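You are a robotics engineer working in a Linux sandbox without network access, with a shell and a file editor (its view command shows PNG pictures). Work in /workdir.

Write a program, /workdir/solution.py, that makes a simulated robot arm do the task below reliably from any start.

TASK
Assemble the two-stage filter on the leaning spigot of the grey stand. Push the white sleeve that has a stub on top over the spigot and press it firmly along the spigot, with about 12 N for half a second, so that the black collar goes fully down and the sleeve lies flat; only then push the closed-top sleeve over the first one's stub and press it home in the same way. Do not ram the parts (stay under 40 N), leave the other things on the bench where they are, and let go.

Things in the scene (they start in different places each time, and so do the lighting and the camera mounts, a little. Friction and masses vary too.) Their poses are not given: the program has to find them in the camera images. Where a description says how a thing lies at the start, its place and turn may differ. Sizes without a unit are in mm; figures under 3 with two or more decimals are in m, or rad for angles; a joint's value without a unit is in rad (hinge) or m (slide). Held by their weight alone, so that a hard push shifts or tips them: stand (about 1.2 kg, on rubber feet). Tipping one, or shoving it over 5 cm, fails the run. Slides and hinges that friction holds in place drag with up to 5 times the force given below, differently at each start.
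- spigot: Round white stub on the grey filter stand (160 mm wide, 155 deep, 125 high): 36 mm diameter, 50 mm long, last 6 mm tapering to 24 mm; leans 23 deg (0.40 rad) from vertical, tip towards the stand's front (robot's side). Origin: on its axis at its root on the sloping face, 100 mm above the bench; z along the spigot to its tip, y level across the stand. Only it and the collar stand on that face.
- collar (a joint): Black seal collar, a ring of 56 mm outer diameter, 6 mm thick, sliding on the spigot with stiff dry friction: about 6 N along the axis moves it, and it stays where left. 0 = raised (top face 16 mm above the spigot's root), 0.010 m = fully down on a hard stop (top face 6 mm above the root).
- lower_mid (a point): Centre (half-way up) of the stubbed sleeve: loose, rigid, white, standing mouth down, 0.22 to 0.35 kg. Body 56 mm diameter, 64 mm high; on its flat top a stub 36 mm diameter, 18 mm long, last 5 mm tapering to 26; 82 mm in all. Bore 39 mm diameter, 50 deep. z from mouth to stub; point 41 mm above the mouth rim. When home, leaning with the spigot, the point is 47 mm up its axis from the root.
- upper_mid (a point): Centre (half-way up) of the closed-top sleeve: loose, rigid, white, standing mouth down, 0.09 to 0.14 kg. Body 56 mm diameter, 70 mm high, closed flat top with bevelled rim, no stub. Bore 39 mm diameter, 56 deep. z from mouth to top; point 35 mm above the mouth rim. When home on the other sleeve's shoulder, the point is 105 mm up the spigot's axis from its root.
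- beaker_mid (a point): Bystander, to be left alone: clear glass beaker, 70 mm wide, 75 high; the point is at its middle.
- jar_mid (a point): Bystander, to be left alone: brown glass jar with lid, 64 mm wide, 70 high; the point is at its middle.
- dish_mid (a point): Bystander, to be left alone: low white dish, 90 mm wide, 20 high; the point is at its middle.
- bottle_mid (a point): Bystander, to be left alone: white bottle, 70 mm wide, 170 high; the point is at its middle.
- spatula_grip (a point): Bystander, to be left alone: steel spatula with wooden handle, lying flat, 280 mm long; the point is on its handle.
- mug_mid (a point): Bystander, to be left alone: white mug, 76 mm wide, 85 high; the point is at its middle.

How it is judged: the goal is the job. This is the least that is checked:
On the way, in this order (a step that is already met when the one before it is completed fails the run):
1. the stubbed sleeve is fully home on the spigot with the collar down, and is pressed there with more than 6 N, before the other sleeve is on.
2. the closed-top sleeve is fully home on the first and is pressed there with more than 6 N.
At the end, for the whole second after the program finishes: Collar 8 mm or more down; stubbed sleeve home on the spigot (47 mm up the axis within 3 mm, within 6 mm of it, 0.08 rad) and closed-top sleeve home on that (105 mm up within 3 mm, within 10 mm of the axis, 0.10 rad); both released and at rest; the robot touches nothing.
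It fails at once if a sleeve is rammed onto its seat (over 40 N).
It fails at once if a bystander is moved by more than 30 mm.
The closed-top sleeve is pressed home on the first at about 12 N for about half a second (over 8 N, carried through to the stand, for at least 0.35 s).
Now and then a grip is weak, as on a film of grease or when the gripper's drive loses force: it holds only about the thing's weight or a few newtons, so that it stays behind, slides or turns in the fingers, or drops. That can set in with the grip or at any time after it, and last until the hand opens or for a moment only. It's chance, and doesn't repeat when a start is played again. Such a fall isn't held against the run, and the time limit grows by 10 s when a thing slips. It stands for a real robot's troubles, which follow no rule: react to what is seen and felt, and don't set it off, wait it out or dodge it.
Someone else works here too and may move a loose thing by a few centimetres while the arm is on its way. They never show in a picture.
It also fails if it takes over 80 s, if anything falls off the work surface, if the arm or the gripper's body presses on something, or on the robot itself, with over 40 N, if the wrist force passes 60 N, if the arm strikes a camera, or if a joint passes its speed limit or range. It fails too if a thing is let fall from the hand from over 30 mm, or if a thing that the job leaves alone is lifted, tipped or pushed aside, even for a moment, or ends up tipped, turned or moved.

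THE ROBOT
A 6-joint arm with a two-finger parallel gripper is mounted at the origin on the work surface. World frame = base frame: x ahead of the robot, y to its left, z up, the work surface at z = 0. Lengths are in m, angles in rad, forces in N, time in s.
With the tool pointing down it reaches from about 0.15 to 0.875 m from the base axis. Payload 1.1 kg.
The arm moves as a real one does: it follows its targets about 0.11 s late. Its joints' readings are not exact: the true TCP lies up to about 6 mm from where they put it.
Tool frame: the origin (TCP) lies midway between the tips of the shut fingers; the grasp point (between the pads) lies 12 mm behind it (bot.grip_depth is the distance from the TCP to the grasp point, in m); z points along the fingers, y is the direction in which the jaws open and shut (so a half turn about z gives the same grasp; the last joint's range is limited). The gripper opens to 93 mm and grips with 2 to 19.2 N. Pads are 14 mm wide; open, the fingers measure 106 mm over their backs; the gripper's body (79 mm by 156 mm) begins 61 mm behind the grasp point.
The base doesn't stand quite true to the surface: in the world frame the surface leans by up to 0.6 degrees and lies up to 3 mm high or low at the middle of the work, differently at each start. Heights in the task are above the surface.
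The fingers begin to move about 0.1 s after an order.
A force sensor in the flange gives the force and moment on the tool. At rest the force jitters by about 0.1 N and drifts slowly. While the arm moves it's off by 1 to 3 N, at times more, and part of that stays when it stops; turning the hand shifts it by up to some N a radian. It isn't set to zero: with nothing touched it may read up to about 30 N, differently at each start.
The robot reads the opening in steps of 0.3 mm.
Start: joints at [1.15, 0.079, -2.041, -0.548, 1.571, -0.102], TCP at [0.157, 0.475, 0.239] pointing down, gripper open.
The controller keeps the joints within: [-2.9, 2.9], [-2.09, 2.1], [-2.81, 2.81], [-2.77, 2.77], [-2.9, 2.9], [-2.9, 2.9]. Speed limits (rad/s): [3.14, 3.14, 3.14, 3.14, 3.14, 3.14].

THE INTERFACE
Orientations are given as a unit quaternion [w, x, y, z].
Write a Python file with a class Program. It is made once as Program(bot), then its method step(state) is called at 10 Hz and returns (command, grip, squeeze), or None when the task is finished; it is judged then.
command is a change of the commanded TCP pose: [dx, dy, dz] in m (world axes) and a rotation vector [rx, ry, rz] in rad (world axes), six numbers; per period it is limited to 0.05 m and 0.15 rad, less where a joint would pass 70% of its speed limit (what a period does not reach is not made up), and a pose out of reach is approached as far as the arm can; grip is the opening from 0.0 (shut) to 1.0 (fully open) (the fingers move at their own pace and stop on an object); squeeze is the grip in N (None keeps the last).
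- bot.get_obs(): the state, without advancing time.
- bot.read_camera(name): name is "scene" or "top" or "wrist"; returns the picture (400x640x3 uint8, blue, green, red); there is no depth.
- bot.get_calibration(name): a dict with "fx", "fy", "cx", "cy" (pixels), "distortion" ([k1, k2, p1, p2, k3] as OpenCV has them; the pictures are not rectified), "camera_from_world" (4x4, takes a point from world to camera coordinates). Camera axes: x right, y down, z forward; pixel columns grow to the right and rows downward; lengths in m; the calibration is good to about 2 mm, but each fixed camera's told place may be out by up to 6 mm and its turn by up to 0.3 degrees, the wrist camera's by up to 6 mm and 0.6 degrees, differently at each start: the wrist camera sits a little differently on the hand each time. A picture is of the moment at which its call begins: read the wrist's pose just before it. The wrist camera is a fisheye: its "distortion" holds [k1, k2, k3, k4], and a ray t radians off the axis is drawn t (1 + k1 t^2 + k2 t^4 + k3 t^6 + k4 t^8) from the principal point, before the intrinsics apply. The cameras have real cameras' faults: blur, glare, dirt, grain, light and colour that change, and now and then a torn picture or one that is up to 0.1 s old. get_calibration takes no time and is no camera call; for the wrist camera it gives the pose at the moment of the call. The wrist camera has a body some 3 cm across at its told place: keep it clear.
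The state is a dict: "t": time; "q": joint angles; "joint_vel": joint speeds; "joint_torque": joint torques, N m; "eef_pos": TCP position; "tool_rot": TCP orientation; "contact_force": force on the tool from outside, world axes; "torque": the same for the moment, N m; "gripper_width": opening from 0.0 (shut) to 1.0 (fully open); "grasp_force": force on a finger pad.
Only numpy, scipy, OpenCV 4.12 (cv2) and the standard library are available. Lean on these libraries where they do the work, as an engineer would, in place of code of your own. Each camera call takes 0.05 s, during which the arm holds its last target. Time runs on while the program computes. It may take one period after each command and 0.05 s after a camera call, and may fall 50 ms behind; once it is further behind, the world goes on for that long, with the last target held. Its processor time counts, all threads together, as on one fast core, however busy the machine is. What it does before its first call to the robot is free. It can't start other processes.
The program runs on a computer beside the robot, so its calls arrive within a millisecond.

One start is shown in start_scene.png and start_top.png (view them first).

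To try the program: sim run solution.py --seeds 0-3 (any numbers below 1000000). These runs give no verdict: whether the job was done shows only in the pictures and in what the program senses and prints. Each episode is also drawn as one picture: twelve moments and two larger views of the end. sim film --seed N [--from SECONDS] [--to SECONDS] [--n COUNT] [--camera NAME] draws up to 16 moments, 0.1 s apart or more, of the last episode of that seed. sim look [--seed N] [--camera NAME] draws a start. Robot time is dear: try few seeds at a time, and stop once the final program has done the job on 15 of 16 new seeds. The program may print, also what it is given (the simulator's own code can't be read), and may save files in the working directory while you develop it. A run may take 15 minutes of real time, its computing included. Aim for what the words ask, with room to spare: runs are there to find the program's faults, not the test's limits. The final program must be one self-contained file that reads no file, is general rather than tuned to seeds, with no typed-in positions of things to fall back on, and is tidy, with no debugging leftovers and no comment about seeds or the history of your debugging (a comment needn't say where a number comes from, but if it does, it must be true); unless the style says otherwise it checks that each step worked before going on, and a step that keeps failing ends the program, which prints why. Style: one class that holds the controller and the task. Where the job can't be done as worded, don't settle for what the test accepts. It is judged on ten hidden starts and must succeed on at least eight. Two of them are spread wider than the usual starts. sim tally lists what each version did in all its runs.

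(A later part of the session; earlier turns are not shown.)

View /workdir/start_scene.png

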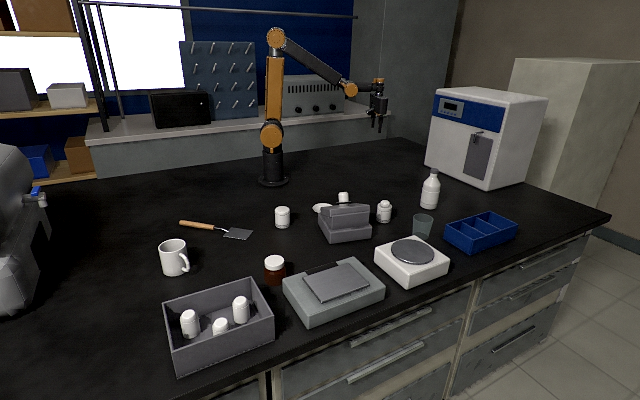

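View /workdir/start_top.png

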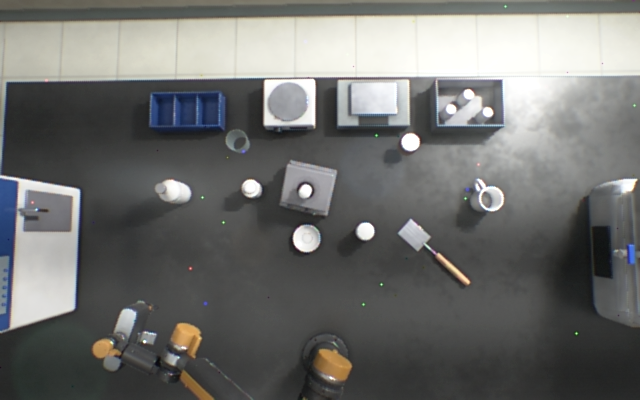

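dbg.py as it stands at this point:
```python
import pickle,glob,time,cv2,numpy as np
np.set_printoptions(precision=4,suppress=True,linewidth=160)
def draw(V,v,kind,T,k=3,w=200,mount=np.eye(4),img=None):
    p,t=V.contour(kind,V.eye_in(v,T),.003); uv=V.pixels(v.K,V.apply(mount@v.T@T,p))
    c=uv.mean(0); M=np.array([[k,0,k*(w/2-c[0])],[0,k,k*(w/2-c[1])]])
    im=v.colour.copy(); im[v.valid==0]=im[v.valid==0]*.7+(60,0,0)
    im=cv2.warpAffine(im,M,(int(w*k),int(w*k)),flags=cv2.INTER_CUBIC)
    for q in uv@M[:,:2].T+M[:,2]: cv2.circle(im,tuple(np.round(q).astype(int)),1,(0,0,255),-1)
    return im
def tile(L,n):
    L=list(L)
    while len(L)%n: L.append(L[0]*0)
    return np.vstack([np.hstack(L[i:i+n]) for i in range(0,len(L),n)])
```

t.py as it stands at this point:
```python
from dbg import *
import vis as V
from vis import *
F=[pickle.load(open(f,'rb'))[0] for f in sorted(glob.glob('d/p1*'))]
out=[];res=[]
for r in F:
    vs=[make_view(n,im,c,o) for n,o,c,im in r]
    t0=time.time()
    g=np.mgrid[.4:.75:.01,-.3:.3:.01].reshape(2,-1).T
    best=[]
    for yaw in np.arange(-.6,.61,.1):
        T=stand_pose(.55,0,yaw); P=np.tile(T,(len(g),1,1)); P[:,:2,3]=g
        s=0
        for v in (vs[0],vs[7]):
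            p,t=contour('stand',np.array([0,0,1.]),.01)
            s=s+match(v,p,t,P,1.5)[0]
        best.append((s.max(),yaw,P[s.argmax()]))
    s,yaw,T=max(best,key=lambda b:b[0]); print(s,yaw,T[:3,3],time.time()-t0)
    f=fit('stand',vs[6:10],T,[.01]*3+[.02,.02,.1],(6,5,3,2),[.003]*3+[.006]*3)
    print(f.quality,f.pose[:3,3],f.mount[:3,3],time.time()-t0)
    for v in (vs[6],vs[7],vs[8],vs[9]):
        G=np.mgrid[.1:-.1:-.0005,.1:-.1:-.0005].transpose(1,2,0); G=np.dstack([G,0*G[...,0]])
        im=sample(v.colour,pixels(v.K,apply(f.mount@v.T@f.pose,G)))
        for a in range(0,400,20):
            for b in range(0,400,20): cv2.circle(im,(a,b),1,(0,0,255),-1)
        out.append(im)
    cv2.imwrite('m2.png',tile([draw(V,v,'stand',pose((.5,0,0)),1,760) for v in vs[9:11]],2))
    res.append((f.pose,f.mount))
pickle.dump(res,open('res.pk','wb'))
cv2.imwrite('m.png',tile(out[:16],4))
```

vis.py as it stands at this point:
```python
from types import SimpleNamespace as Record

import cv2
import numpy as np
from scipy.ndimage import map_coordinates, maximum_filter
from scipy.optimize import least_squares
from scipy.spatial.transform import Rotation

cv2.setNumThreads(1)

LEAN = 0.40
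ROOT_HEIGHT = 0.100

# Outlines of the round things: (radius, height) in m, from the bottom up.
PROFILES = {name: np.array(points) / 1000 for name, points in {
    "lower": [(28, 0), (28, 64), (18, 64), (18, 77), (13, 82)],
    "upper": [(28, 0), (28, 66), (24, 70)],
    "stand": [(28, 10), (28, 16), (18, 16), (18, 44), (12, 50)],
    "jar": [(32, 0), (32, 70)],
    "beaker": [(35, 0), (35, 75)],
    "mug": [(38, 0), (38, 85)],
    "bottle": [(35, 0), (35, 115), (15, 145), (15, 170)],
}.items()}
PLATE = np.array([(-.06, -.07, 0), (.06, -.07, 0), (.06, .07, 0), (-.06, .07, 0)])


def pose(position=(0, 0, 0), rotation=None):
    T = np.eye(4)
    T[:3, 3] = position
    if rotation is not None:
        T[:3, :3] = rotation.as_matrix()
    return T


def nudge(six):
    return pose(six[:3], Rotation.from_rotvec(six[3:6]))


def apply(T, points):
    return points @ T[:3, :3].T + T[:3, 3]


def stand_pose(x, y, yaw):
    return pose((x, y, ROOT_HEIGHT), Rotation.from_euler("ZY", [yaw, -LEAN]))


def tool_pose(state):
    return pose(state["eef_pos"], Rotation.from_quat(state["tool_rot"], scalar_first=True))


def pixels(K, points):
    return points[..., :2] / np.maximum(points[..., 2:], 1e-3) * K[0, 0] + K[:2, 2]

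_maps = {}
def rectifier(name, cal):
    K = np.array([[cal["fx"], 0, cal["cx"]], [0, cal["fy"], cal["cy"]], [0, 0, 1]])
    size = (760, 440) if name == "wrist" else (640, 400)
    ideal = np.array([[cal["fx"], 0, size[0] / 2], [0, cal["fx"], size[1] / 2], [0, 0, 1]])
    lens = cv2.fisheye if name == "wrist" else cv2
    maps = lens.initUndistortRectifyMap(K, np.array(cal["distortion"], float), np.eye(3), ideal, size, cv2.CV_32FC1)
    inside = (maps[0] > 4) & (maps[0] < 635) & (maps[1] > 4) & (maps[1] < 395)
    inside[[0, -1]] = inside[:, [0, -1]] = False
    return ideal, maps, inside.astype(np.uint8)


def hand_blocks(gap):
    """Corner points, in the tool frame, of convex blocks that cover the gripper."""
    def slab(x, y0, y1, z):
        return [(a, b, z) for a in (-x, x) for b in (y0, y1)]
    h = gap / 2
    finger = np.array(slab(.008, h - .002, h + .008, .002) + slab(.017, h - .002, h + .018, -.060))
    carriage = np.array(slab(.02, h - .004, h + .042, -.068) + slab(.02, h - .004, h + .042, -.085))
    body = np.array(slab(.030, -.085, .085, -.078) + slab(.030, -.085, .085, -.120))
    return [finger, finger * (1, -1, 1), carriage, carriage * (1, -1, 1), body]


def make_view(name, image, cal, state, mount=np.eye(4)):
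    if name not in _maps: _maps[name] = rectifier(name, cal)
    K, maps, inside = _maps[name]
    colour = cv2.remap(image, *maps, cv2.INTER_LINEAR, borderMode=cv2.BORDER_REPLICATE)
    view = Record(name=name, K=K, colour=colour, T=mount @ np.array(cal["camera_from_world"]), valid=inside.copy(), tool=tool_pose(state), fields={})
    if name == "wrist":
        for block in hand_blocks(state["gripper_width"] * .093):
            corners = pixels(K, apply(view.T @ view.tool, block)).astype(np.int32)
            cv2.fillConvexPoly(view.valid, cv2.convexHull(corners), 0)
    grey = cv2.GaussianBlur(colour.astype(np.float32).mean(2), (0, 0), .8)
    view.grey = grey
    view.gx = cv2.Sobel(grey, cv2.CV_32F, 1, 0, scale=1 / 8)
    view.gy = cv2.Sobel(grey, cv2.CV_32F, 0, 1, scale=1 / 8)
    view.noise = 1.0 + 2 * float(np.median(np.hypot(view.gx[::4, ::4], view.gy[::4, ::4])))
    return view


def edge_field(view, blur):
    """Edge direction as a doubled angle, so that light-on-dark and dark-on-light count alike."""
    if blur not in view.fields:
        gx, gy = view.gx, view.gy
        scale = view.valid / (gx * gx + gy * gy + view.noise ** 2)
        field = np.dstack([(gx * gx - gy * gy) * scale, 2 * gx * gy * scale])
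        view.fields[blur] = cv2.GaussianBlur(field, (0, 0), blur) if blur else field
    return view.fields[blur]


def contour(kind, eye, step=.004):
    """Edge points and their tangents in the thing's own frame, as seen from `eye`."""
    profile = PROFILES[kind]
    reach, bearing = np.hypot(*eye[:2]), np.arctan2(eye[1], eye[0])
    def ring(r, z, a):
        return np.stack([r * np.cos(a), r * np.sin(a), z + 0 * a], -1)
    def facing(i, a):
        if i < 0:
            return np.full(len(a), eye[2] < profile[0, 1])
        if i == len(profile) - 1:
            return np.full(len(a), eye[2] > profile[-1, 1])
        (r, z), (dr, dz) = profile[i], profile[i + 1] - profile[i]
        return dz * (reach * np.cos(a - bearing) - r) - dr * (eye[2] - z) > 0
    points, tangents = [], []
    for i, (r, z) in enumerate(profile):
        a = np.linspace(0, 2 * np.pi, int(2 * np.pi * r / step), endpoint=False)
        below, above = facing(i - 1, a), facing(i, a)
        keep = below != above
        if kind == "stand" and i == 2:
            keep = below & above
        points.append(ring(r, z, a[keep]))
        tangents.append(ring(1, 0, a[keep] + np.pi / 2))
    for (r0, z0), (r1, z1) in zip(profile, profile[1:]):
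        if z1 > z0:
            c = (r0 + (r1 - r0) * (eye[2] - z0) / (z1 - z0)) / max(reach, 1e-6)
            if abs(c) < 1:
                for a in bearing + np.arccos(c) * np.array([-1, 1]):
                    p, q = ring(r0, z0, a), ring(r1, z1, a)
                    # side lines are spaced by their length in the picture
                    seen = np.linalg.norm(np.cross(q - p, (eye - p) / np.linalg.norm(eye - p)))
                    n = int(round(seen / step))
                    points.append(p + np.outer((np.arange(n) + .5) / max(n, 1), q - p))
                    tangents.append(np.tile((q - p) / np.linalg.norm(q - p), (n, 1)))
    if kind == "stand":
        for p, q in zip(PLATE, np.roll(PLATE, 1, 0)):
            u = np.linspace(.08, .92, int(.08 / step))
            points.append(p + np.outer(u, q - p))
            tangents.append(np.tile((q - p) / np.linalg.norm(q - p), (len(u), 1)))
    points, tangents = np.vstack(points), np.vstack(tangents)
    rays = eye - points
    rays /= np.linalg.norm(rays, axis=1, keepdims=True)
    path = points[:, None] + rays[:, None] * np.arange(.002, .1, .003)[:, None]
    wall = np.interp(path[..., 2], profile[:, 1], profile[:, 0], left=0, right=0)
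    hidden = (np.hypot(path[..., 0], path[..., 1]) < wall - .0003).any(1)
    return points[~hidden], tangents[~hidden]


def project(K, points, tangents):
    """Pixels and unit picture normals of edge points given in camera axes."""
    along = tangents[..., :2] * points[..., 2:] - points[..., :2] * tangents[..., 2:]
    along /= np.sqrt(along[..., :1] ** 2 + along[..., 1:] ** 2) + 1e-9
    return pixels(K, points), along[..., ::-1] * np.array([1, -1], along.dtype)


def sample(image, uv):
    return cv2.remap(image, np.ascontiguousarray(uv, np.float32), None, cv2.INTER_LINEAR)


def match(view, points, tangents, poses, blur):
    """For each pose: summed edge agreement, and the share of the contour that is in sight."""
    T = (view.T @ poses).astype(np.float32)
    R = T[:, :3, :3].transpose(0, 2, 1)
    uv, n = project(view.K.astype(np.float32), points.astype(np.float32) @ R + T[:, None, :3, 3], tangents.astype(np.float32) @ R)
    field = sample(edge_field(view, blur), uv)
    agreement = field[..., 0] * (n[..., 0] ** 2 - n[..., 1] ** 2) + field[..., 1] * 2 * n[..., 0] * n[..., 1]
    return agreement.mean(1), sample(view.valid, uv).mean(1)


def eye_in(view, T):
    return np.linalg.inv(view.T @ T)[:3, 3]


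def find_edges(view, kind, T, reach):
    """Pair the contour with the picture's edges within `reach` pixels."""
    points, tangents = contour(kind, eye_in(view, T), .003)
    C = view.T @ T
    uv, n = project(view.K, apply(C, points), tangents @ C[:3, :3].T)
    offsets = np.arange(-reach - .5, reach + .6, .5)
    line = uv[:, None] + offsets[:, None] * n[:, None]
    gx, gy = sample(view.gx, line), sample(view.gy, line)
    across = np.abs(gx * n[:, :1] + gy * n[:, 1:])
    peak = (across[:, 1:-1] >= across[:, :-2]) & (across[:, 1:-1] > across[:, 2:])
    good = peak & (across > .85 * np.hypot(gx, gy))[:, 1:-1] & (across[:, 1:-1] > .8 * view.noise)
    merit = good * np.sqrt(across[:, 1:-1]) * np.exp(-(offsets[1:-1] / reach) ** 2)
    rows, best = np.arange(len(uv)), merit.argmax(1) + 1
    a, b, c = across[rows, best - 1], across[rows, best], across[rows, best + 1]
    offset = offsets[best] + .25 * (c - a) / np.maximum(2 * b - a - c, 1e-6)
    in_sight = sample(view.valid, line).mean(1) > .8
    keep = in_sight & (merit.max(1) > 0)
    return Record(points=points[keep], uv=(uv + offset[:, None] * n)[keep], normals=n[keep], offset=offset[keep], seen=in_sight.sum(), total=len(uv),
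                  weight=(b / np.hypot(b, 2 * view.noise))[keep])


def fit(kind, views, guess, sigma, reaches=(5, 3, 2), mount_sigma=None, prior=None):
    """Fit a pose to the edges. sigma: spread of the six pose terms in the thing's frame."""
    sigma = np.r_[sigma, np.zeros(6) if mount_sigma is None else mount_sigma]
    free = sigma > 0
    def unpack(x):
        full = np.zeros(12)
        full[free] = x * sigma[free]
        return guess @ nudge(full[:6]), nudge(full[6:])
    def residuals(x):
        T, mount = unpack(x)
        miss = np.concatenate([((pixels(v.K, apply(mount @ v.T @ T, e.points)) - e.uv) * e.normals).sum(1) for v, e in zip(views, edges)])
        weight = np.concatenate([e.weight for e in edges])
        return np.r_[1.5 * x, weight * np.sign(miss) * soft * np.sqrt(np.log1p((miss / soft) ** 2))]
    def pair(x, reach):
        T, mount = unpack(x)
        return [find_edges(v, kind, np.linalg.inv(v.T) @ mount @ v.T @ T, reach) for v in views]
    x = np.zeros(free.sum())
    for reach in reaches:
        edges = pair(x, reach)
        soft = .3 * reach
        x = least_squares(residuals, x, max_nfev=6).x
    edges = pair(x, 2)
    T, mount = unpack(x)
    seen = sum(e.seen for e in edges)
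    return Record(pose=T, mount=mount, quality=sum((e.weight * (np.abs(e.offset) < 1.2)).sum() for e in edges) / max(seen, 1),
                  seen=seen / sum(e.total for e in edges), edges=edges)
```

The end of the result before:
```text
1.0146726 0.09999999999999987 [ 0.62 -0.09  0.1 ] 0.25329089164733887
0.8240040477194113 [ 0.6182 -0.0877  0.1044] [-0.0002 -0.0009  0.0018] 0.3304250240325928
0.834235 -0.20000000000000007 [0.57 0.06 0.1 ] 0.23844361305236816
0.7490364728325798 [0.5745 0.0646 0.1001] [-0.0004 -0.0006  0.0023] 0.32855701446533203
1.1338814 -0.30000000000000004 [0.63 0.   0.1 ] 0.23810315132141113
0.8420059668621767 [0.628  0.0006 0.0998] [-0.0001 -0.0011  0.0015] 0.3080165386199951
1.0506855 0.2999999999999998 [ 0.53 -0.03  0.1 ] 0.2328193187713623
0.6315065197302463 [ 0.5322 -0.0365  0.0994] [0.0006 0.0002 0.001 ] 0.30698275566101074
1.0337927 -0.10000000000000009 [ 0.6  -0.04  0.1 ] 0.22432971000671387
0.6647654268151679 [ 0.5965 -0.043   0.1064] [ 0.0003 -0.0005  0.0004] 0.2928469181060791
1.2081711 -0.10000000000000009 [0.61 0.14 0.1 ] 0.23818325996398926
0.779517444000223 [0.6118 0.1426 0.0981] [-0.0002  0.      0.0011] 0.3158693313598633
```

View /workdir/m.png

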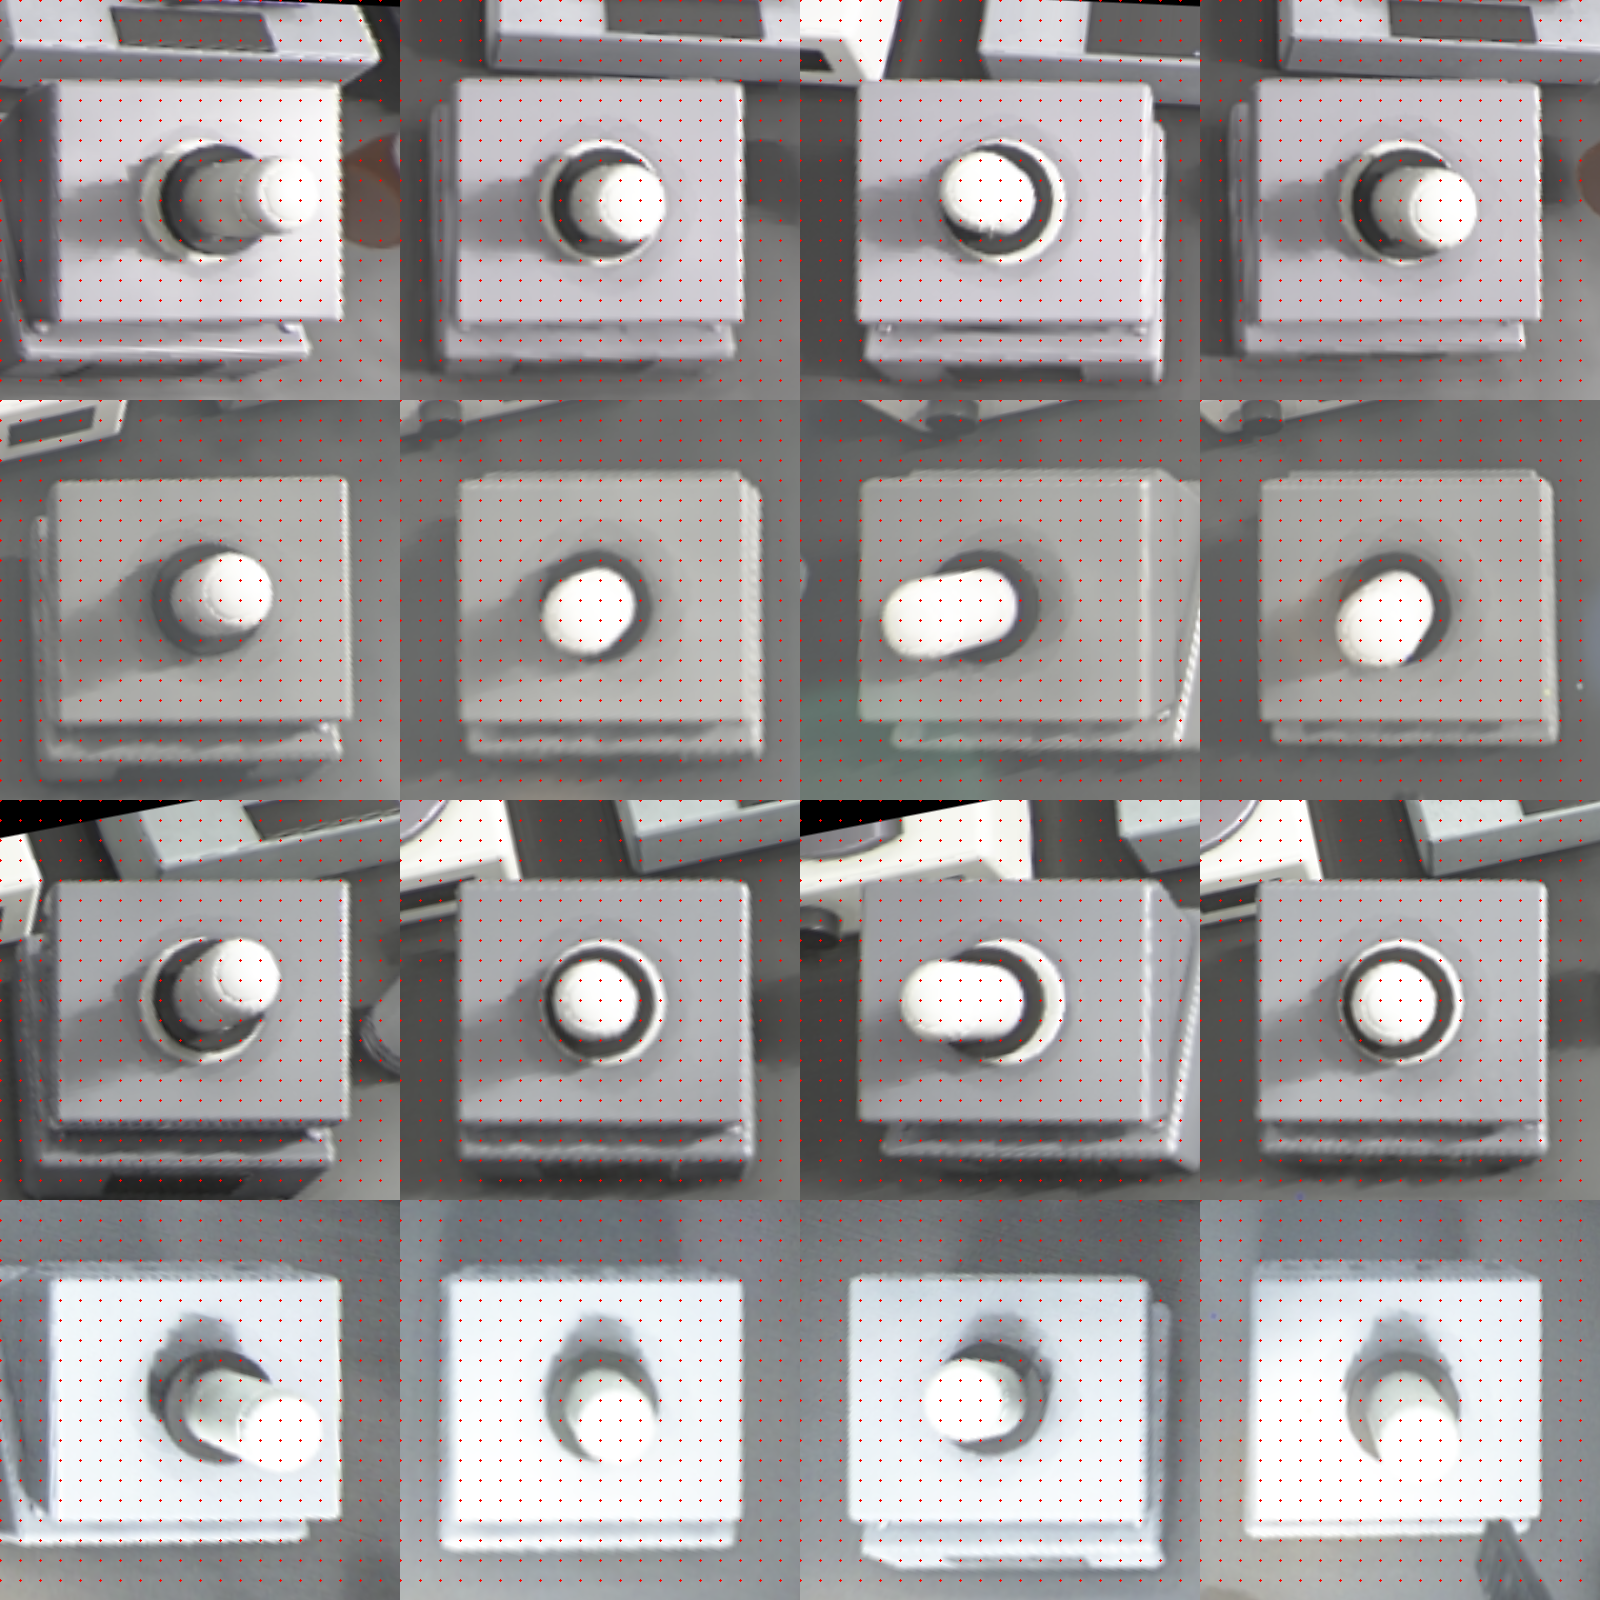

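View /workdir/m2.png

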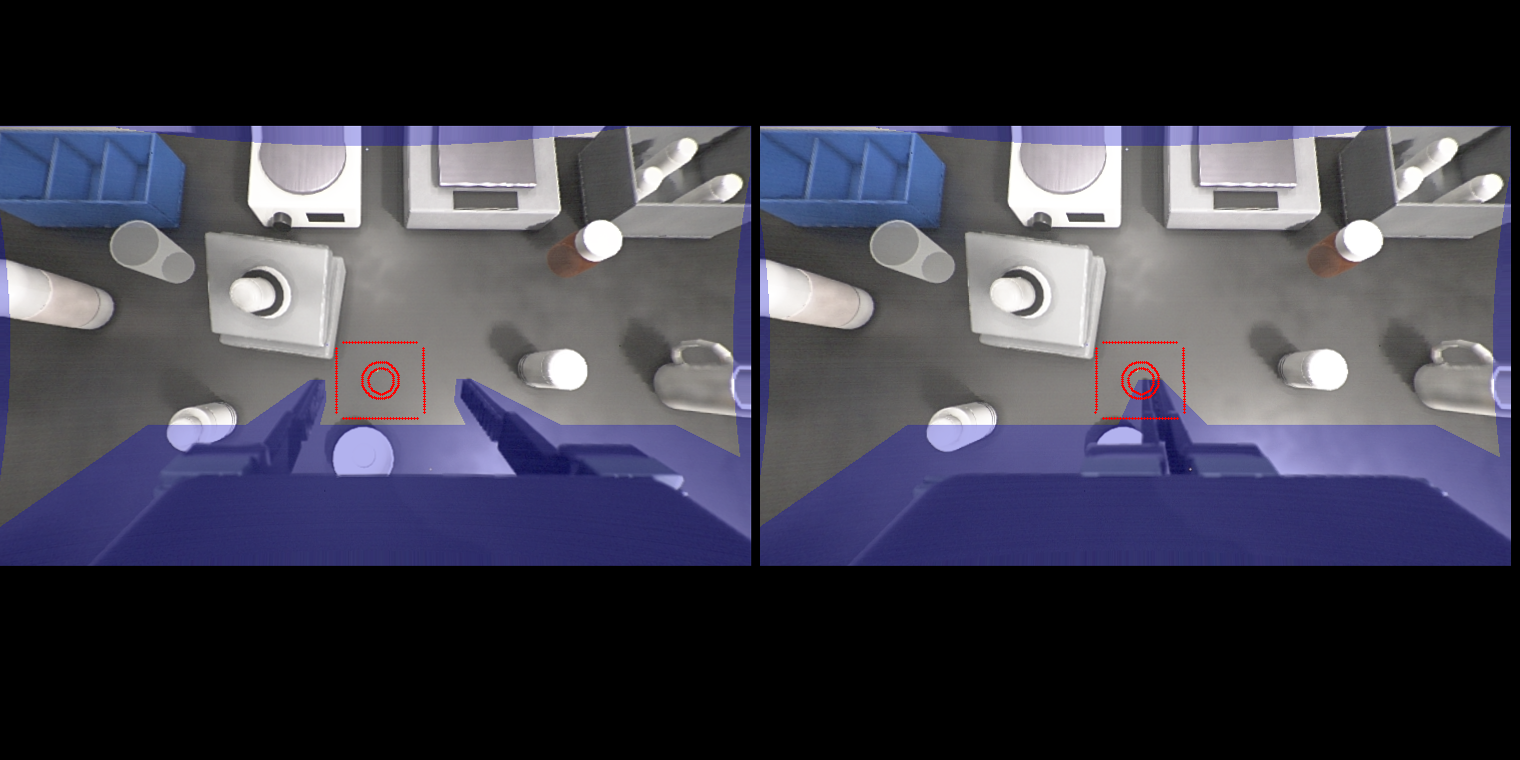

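```bash
cd /workdir; python3 - <<'E'
s=open('vis.py').read()
s=s.replace("slab(.030, -.085, .085, -.078) + slab(.030, -.085, .085, -.120)","slab(.040, -.075, .075, -.104) + slab(.040, -.075, .075, -.125)").replace("slab(.02, h - .004, h + .042, -.068) + slab(.02, h - .004, h + .042, -.085)","slab(.018, h - .002, h + .036, -.070) + slab(.018, h - .002, h + .036, -.090)").replace("slab(.017, h - .002, h + .018, -.060)","slab(.012, h - .002, h + .016, -.070)")
s=s.replace("[(-.06, -.07, 0), (.06, -.07, 0), (.06, .07, 0), (-.06, .07, 0)]","[(-.06, -.0715, 0), (.06, -.0715, 0), (.06, .0715, 0), (-.06, .0715, 0)]")
s+='''

def upright_scores(view, kind, cells, blur):
    """Edge agreement for a round thing standing at each of the bench cells."""
    eye = np.linalg.inv(view.T)[:3, 3]
    towards = eye[:2] - cells
    poses = np.tile(np.eye(4), (len(cells), 1, 1))
    reach = np.hypot(*towards.T) + 1e-9
    c, s = towards.T / reach
    poses[:, 0, 0], poses[:, 0, 1], poses[:, 1, 0], poses[:, 1, 1], poses[:, :2, 3] = c, -s, s, c, cells
    band = np.round(np.arctan2(reach, eye[2]) / .15)
    score, seen = np.zeros((2, len(cells)))
    for b in np.unique(band):
        rows = band == b
        outline = contour(kind, np.array([np.median(reach[rows]), 0, eye[2]]), .008)
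        score[rows], seen[rows] = match(view, *outline, poses[rows], blur)
    return score, seen
'''
open('vis.py','w').write(s)
E
cat > t2.py <<'E'
from dbg import *
import vis as V
from vis import *
F=[pickle.load(open(f,'rb'))[0] for f in sorted(glob.glob('d/p1*'))]
res=pickle.load(open('res.pk','rb'))
out=[]
for r,(S,M) in zip(F,res):
    vs=[make_view(n,im,c,o,M if n=='wrist' else np.eye(4)) for n,o,c,im in r]
    G=np.mgrid[.2:.8:.006,-.62:.62:.006].transpose(1,2,0); g=G.reshape(-1,2)
    print()
    for kind in ('lower','upper','jar','beaker','mug','bottle'):
        t0=time.time(); tot=0;w=0
        for i in (0,3,6,7,8):
            s,seen=upright_scores(vs[i],kind,g,1.2 if i>5 else .7)
            tot=tot+maximum_filter(s.reshape(G.shape[:2]),3);w=w+seen.reshape(G.shape[:2])
        sc=tot/np.maximum(w,3)
        pk=np.argwhere(sc==maximum_filter(sc,11)); pk=pk[np.argsort(-sc[tuple(pk.T)])][:4]
        t1=time.time()-t0
        txt=''
        for n,p in enumerate(pk):
            f=fit(kind,vs[6:9],pose((*G[tuple(p)],0)),[.01,.01,.003,0,0,0])
            txt+=f' | {G[tuple(p)][0]:.2f} {G[tuple(p)][1]:5.2f} s{sc[tuple(p)]:.2f} q{f.quality:.2f} v{f.seen:.1f}'
            if n==0 and kind in('lower','upper'): out+=[draw(V,v,kind,f.pose,3,100) for v in vs[6:9]]
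        print(f'{kind:7s}{t1:.2f} {time.time()-t0-t1:.2f}',txt)
cv2.imwrite('m.png',tile(out,6))
E
python3 t.py; python3 t2.py
```

View /workdir/m.png

```text
1.0354354 0.09999999999999987 [ 0.62 -0.09  0.1 ] 0.2356874942779541
0.8482558090095655 [ 0.619  -0.0875  0.1032] [-0.0003 -0.0003  0.002 ] 0.31551361083984375
0.85727555 -0.30000000000000004 [0.57 0.06 0.1 ] 0.2202160358428955
0.7414429892213243 [0.5743 0.064  0.1008] [-0.0004  0.0002  0.0028] 0.28729677200317383
1.163651 -0.30000000000000004 [0.63 0.   0.1 ] 0.22380685806274414
0.8186400560412193 [ 0.6279 -0.0001  0.101 ] [-0.     -0.0009  0.0018] 0.3000369071960449
1.090783 0.2999999999999998 [ 0.53 -0.03  0.1 ] 0.22812271118164062
0.6709917893316616 [ 0.5316 -0.0354  0.1008] [0.0005 0.0001 0.0011] 0.300351619720459
1.0543627 -0.10000000000000009 [ 0.6  -0.04  0.1 ] 0.24260544776916504
0.6984973037544391 [ 0.5968 -0.0435  0.1053] [0.0003 0.0004 0.0003] 0.32530808448791504
1.2510092 -0.10000000000000009 [0.61 0.14 0.1 ] 0.23766088485717773
0.7087721224479332 [0.6116 0.1411 0.1007] [-0.0001  0.      0.0017] 0.312838077545166

lower  0.34 0.10  | 0.42  0.25 s0.77 q0.72 v1.0 | 0.59 -0.40 s0.66 q0.72 v0.8 | 0.68 -0.28 s0.54 q0.42 v1.0 | 0.59  0.52 s0.53 q0.27 v0.7
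upper  0.26 0.09  | 0.42  0.25 s0.90 q0.88 v1.0 | 0.59 -0.40 s0.67 q0.71 v0.9 | 0.60 -0.40 s0.67 q0.51 v0.9 | 0.58  0.52 s0.62 q0.33 v0.6
jar    0.29 0.06  | 0.72  0.29 s0.70 q0.72 v1.0 | 0.59  0.53 s0.65 q0.33 v0.6 | 0.42  0.25 s0.64 q0.40 v1.0 | 0.42  0.24 s0.64 q0.39 v1.0
beaker 0.31 0.06  | 0.58  0.53 s0.67 q0.70 v0.6 | 0.58 -0.55 s0.62 q0.48 v0.6 | 0.58 -0.55 s0.62 q0.59 v0.7 | 0.72  0.29 s0.60 q0.39 v0.9
mug    0.33 0.06  | 0.58 -0.55 s0.70 q0.68 v0.6 | 0.59  0.53 s0.70 q0.41 v0.7 | 0.37  0.03 s0.49 q0.43 v0.9 | 0.72  0.27 s0.36 q0.18 v0.9
bottle 0.43 0.08  | 0.58  0.52 s0.73 q0.62 v0.6 | 0.58 -0.55 s0.45 q0.48 v0.6 | 0.73  0.29 s0.37 q0.31 v0.7 | 0.37  0.02 s0.37 q0.30 v0.9

lower  0.30 0.10  | 0.39  0.17 s0.68 q0.62 v1.0 | 0.39 -0.45 s0.50 q0.39 v0.8 | 0.57  0.46 s0.50 q0.30 v0.8 | 0.69 -0.27 s0.47 q0.44 v1.0
upper  0.24 0.08  | 0.39  0.17 s0.77 q0.77 v0.9 | 0.58  0.46 s0.57 q0.37 v0.8 | 0.39 -0.45 s0.52 q0.44 v0.8 | 0.69 -0.27 s0.51 q0.58 v1.0
jar    0.29 0.06  | 0.67  0.30 s0.62 q0.77 v1.0 | 0.58  0.46 s0.61 q0.57 v0.8 | 0.39  0.17 s0.55 q0.36 v1.0 | 0.53 -0.55 s0.48 q0.42 v0.7
beaker 0.30 0.06  | 0.58  0.47 s0.64 q0.77 v0.8 | 0.53 -0.55 s0.55 q0.46 v0.6 | 0.67  0.30 s0.49 q0.37 v1.0 | 0.36  0.01 s0.47 q0.43 v0.8
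mug    0.32 0.07  | 0.58  0.47 s0.66 q0.42 v0.8 | 0.53 -0.54 s0.64 q0.58 v0.7 | 0.53 -0.54 s0.64 q0.58 v0.7 | 0.36  0.01 s0.45 q0.38 v0.8
bottle 0.40 0.08  | 0.58  0.46 s0.70 q0.68 v0.7 | 0.67  0.30 s0.35 q0.30 v0.9 | 0.53 -0.54 s0.34 q0.42 v0.5 | 0.53 -0.54 s0.34 q0.41 v0.5

lower  0.31 0.10  | 0.62 -0.17 s0.74 q0.74 v1.0 | 0.58  0.23 s0.73 q0.74 v1.0 | 0.55  0.48 s0.57 q0.31 v0.7 | 0.67 -0.29 s0.56 q0.45 v1.0
upper  0.25 0.09  | 0.58  0.23 s0.83 q0.82 v1.0 | 0.62 -0.17 s0.77 q0.67 v1.0 | 0.55  0.48 s0.65 q0.35 v0.7 | 0.67 -0.29 s0.61 q0.60 v1.0
jar    0.26 0.06  | 0.55  0.48 s0.68 q0.58 v0.7 | 0.67  0.30 s0.68 q0.78 v1.0 | 0.58  0.23 s0.63 q0.39 v1.0 | 0.62 -0.17 s0.58 q0.36 v1.0
beaker 0.28 0.06  | 0.55  0.49 s0.69 q0.77 v0.7 | 0.49 -0.52 s0.62 q0.58 v0.6 | 0.67  0.30 s0.54 q0.36 v1.0 | 0.37  0.03 s0.50 q0.48 v0.9
mug    0.32 0.07  | 0.49 -0.52 s0.72 q0.65 v0.6 | 0.55  0.49 s0.67 q0.54 v0.7 | 0.37  0.03 s0.51 q0.37 v0.9 | 0.51 -0.43 s0.42 q0.32 v0.8
bottle 0.41 0.08  | 0.55  0.49 s0.72 q0.70 v0.7 | 0.49 -0.51 s0.39 q0.43 v0.6 | 0.68  0.29 s0.37 q0.33 v0.8 | 0.37  0.03 s0.36 q0.31 v0.9

lower  0.30 0.10  | 0.52  0.19 s0.71 q0.64 v1.0 | 0.53  0.19 s0.71 q0.64 v1.0 | 0.39 -0.22 s0.61 q0.69 v1.0 | 0.65 -0.30 s0.55 q0.43 v1.0
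upper  0.26 0.09  | 0.53  0.19 s0.83 q0.83 v1.0 | 0.52  0.19 s0.83 q0.83 v1.0 | 0.39 -0.22 s0.69 q0.69 v1.0 | 0.65 -0.29 s0.60 q0.56 v1.0
jar    0.28 0.06  | 0.69  0.26 s0.72 q0.74 v1.0 | 0.68  0.26 s0.72 q0.74 v1.0 | 0.60  0.54 s0.58 q0.50 v0.6 | 0.61  0.54 s0.58 q0.52 v0.6
beaker 0.30 0.07  | 0.61  0.54 s0.64 q0.67 v0.6 | 0.61  0.54 s0.64 q0.66 v0.6 | 0.61 -0.48 s0.59 q0.59 v0.7 | 0.69  0.26 s0.57 q0.38 v1.0
mug    0.33 0.06  | 0.62 -0.48 s0.70 q0.76 v0.8 | 0.61  0.55 s0.63 q0.41 v0.7 | 0.61  0.55 s0.63 q0.42 v0.7 | 0.36  0.02 s0.40 q0.28 v0.8
bottle 0.41 0.08  | 0.61  0.54 s0.67 q0.64 v0.6 | 0.61 -0.48 s0.43 q0.42 v0.7 | 0.68  0.26 s0.35 q0.30 v0.9 | 0.52  0.19 s0.30 q0.24 v1.0

lower  0.32 0.11  | 0.46  0.35 s0.74 q0.57 v1.0 | 0.46  0.35 s0.74 q0.57 v1.0 | 0.38 -0.26 s0.66 q0.64 v1.0 | 0.37 -0.26 s0.66 q0.64 v1.0
upper  0.25 0.09  | 0.38 -0.26 s0.78 q0.74 v1.0 | 0.37 -0.26 s0.78 q0.75 v1.0 | 0.46  0.35 s0.78 q0.60 v1.0 | 0.46  0.35 s0.78 q0.60 v1.0
jar    0.30 0.07  | 0.71  0.30 s0.59 q0.64 v1.0 | 0.72  0.30 s0.59 q0.64 v1.0 | 0.57  0.51 s0.56 q0.34 v0.7 | 0.46  0.35 s0.54 q0.27 v1.0
beaker 0.31 0.07  | 0.57  0.52 s0.58 q0.63 v0.7 | 0.54 -0.49 s0.58 q0.43 v0.7 | 0.72  0.30 s0.50 q0.37 v0.9 | 0.39  0.02 s0.42 q0.27 v1.0
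mug    0.33 0.07  | 0.54 -0.49 s0.64 q0.53 v0.7 | 0.57  0.52 s0.60 q0.40 v0.7 | 0.40  0.01 s0.44 q0.42 v1.0 | 0.72  0.29 s0.32 q0.23 v0.9
bottle 0.42 0.08  | 0.57  0.51 s0.64 q0.47 v0.6 | 0.55 -0.49 s0.37 q0.19 v0.6 | 0.40  0.01 s0.31 q0.19 v1.0 | 0.59 -0.04 s0.30 q0.15 v1.0

lower  0.31 0.10  | 0.43  0.26 s0.71 q0.74 v1.0 | 0.44  0.25 s0.71 q0.74 v1.0 | 0.44  0.26 s0.71 q0.74 v1.0 | 0.43  0.25 s0.71 q0.74 v1.0
upper  0.26 0.09  | 0.52 -0.25 s0.79 q0.88 v1.0 | 0.51 -0.25 s0.79 q0.88 v1.0 | 0.51 -0.26 s0.79 q0.87 v1.0 | 0.52 -0.26 s0.79 q0.87 v1.0
jar    0.29 0.07  | 0.69  0.35 s0.66 q0.69 v1.0 | 0.61  0.47 s0.61 q0.54 v0.8 | 0.44  0.25 s0.55 q0.40 v1.0 | 0.51 -0.25 s0.54 q0.39 v1.0
beaker 0.31 0.07  | 0.61  0.48 s0.66 q0.76 v0.8 | 0.49 -0.49 s0.56 q0.55 v0.7 | 0.69  0.34 s0.54 q0.38 v1.0 | 0.44  0.25 s0.44 q0.30 v1.0
mug    0.32 0.06  | 0.61  0.48 s0.66 q0.38 v0.8 | 0.49 -0.49 s0.65 q0.63 v0.7 | 0.49 -0.49 s0.65 q0.63 v0.7 | 0.39  0.03 s0.45 q0.44 v0.9
bottle 0.41 0.09  | 0.61  0.47 s0.67 q0.68 v0.7 | 0.69  0.35 s0.38 q0.30 v0.8 | 0.49 -0.48 s0.36 q0.41 v0.7 | 0.49 -0.48 s0.36 q0.41 v0.7
```

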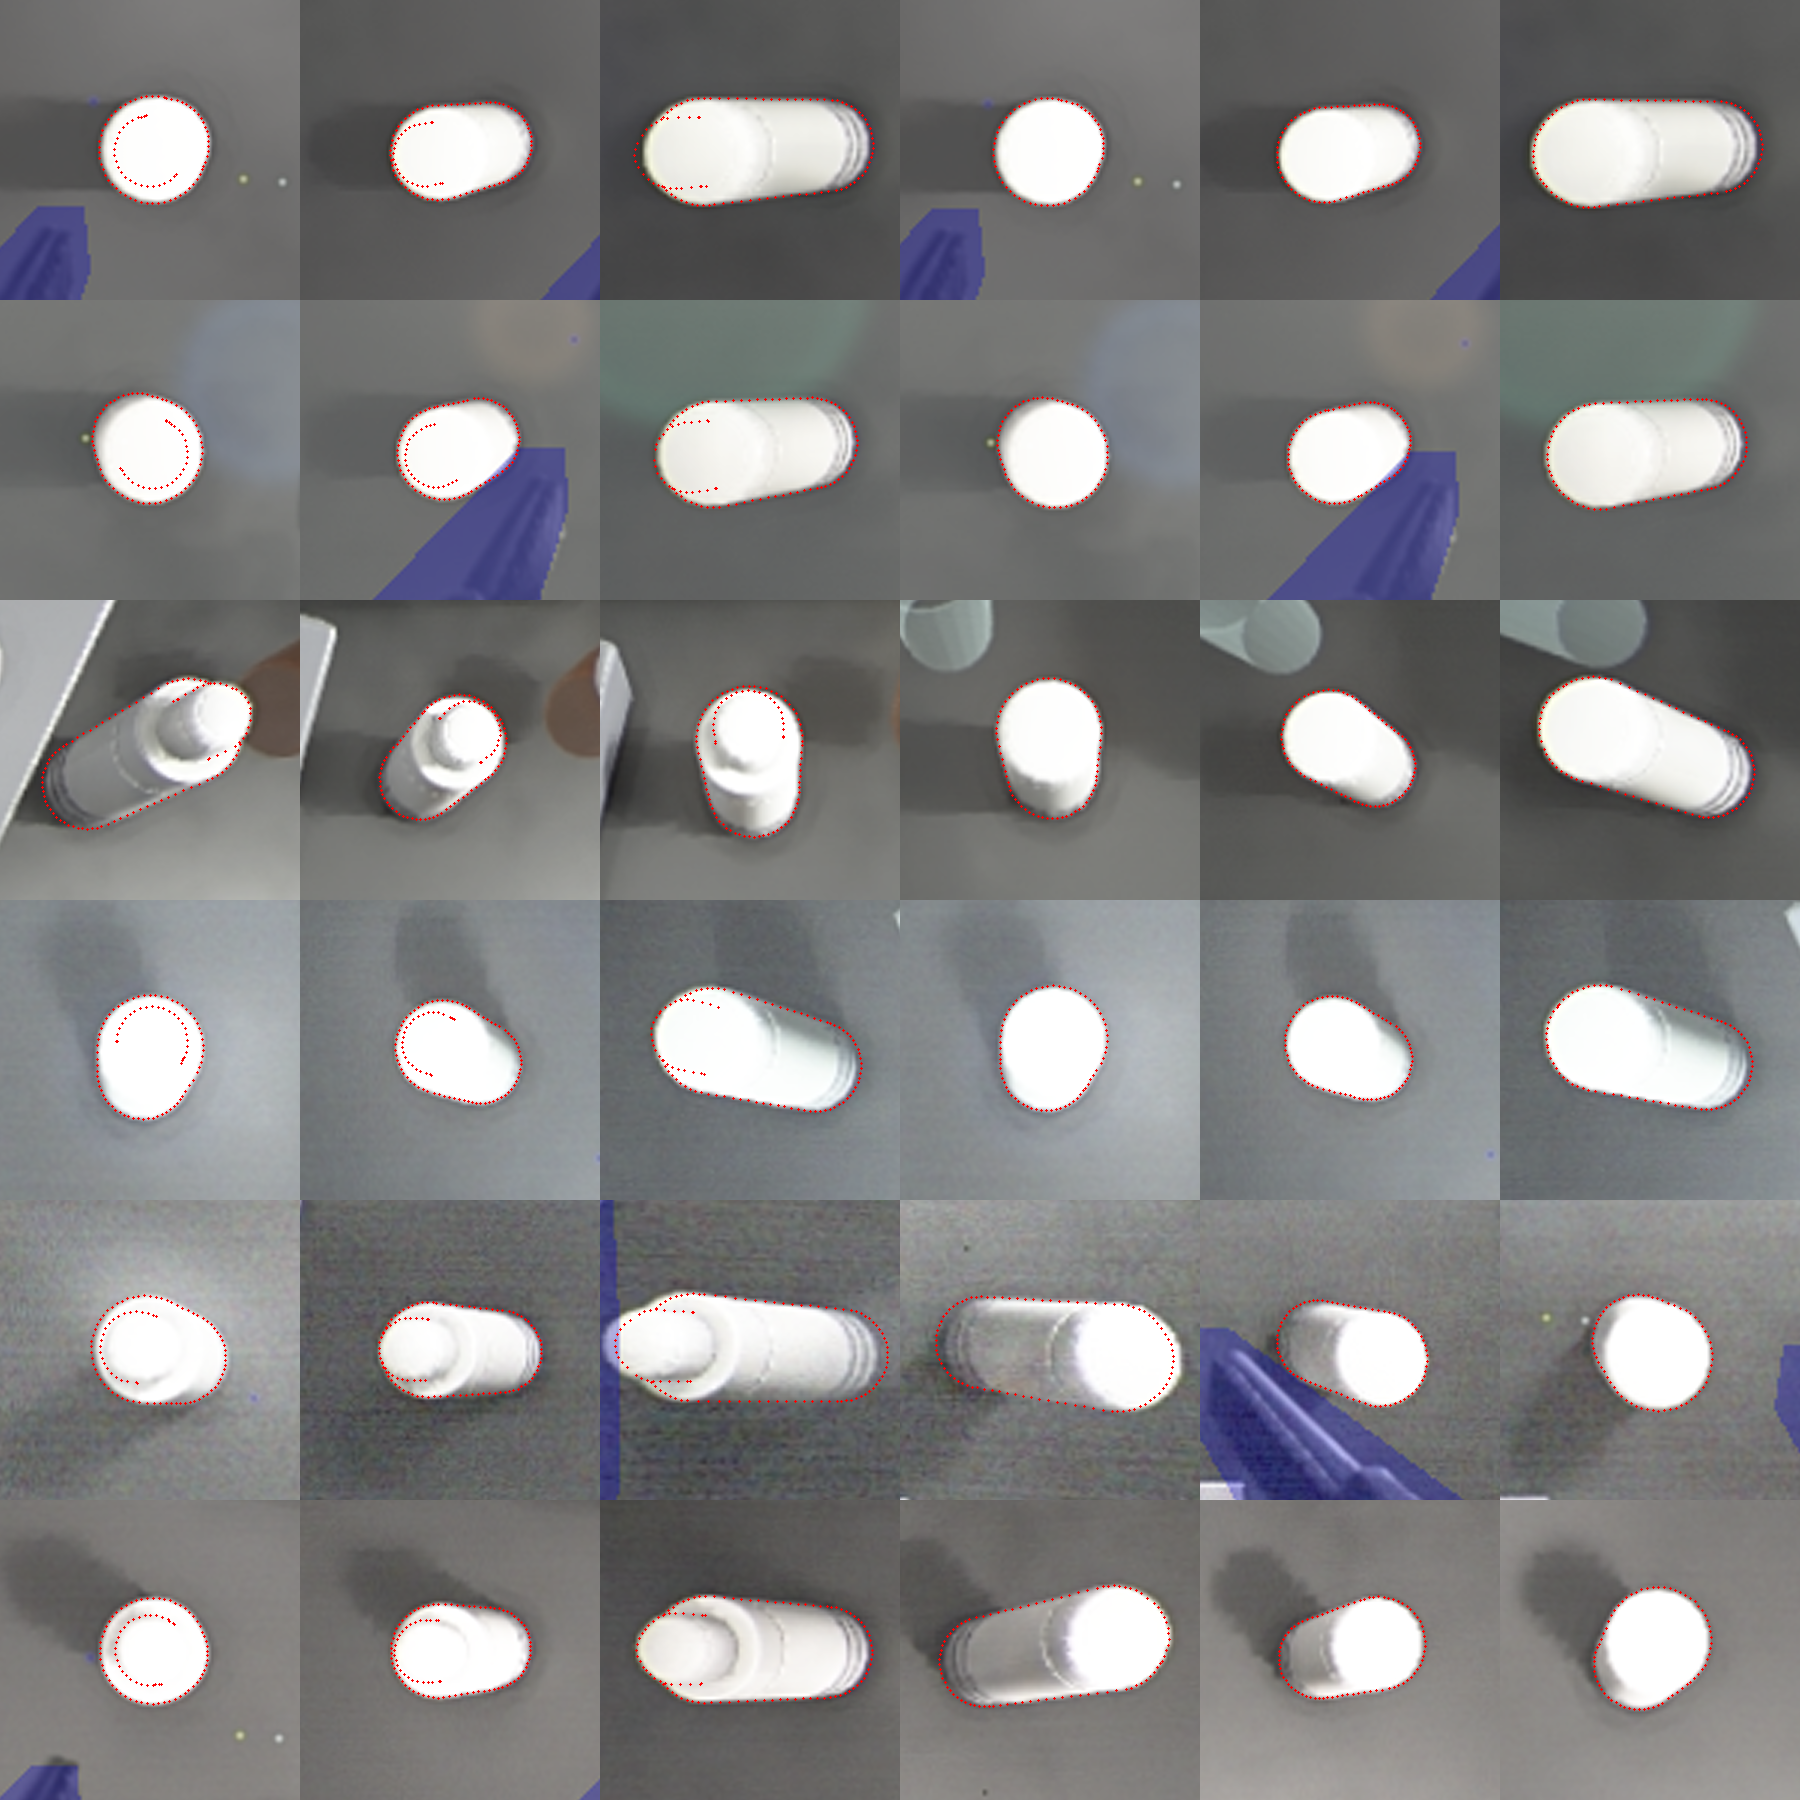

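```bash
cd /workdir; cat > t3.py <<'E'
from dbg import *
import vis as V
from vis import *
F=[pickle.load(open(f,'rb'))[0] for f in sorted(glob.glob('d/p1*'))]
res=pickle.load(open('res.pk','rb'))
C=[[(.59,-.4),(.42,.25),(.68,-.28)],[(.39,-.45),(.39,.17),(.69,-.27)],[(.62,-.17),(.58,.23),(.67,-.29)],[(.39,-.22),(.525,.19),(.65,-.295)],[(.46,.35),(.375,-.26),(.665,-.27)],[(.435,.255),(.515,-.255),(.72,-.22)]]
out=[]
for r,(S,M),cs in zip(F,res,C):
    vs=[make_view(n,im,c,o,M if n=='wrist' else np.eye(4)) for n,o,c,im in r]
    print()
    for c in cs:
        f=fit('upper',vs[6:9],pose((*c,0)),[.01,.01,.003,0,0,0],(6,5,3,2))
        d=[];red=[];en=[]
        for i in (3,4,6,7,8):
            v=vs[i]
            q=[fit(k,[v],f.pose,[.003,.003,.002,0,0,0],(3,2)) for k in ('lower','upper')]
            d.append(q[0].quality-q[1].quality)
            e=eye_in(v,q[1].pose); b=np.arctan2(e[1],e[0])
            P=np.array([[(.028*np.cos(b+a),.028*np.sin(b+a),z) for a in(-.5,0,.5) for z in(.02,.03,.04)]])
            col=np.median(sample(v.colour,pixels(v.K,apply(v.T@q[1].pose,P)))[0],0); red.append((col[2]-col[0])/(col[2]+col[0]+1))
            P=np.array([[(rr*np.cos(a),rr*np.sin(a),.07) for a in np.arange(0,6.28,.3) for rr in(.008,.012,.016,.019)]])
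            g=sample(v.grey,pixels(v.K,apply(v.T@q[1].pose,P))); en.append(g.std()/g.mean())
            if i==3: out.append(draw(V,v,'upper',q[1].pose,6,50))
        print(np.round(d,2),np.round(np.mean(d),2),np.round(red,2),np.round(en,3))
cv2.imwrite('m.png',tile(out,6))
E
python3 t3.py
```

```text

[-0.03 -0.03  0.    0.03 -0.1 ] -0.03 [0.04 0.04 0.   0.01 0.01] [0.101 0.075 1.112 0.186 0.142]
[-0.06 -0.08 -0.31  0.08 -0.09] -0.09 [0.   0.   0.01 0.01 0.01] [0.288 0.281 0.002 0.007 0.019]
[-0.02 -0.01 -0.19 -0.22 -0.19] -0.13 [0.42 0.43 0.14 0.12 0.13] [0.229 0.185 0.002 0.    0.   ]

[-0.1  -0.1  -0.    0.02 -0.12] -0.06 [-0.01 -0.01 -0.02 -0.01 -0.01] [0.419 0.408   nan 0.08  0.016]
[-0.12 -0.11 -0.19 -0.16 -0.11] -0.14 [-0.   -0.    0.01  0.01  0.01] [0.088 0.088 0.004 0.004 0.022]
[ 0.03  0.03 -0.08 -0.14 -0.13] -0.06 [0.95 0.96 0.03 0.04 0.09] [0.361 0.35  0.002 0.001 0.001]

[ 0.08  0.08  0.16 -0.01 -0.14] 0.03 [0.   0.   0.   0.   0.02] [0.134 0.096 0.22  0.148 0.096]
[ 0.06  0.05 -0.13 -0.01 -0.17] -0.04 [0.01 0.01 0.02 0.   0.  ] [0.024 0.027 0.003 0.005 0.009]
[-0.07 -0.11 -0.11 -0.22 -0.23] -0.15 [0.41 0.4  0.14 0.17 0.19] [0.032 0.028 0.002 0.001 0.   ]

[ 0.08  0.04  0.06 -0.11 -0.15] -0.02 [-0.04 -0.04 -0.02 -0.03  0.  ] [0.138 0.147 0.122 0.084 0.039]
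[-0.2  -0.2  -0.26 -0.2  -0.1 ] -0.19 [-0.01 -0.02 -0.   -0.   -0.01] [0.202 0.208 0.    0.001 0.004]
[-0.01 -0.01 -0.24 -0.07 -0.06] -0.08 [0.11 0.14 0.2  0.2  0.23] [0.274 0.312 0.001 0.    0.   ]

[-0.05 -0.06 -0.23 -0.07  0.31] -0.02 [ 0.  0. -0.  0.  0.] [0.045 0.056 0.035 0.078 0.108]
[-0.23 -0.25 -0.13 -0.04 -0.2 ] -0.17 [0.   0.   0.01 0.01 0.01] [0.099 0.109 0.002 0.001 0.   ]
[-0.18 -0.2  -0.15 -0.08 -0.02] -0.13 [0.38 0.42 0.05 0.06 0.11] [0.067 0.071 0.    0.    0.   ]

[ 0.04  0.05 -0.21  0.02  0.04] -0.01 [ 0.01 -0.01  0.    0.    0.01] [0.07  0.081 0.035 0.022 0.077]
[-0.18 -0.19 -0.17 -0.06 -0.2 ] -0.16 [0.01 0.02 0.02 0.02 0.02] [0.067 0.067 0.001 0.    0.   ]
[ 0.    0.    0.03  0.03 -0.  ] 0.01 [-0.01 -0.02  0.02  0.02  0.02] [0.064 0.042 0.485 0.437 0.272]
/workdir/t3.py:22: RuntimeWarning: invalid value encountered in scalar divide
  g=sample(v.grey,pixels(v.K,apply(v.T@q[1].pose,P))); en.append(g.std()/g.mean())
```

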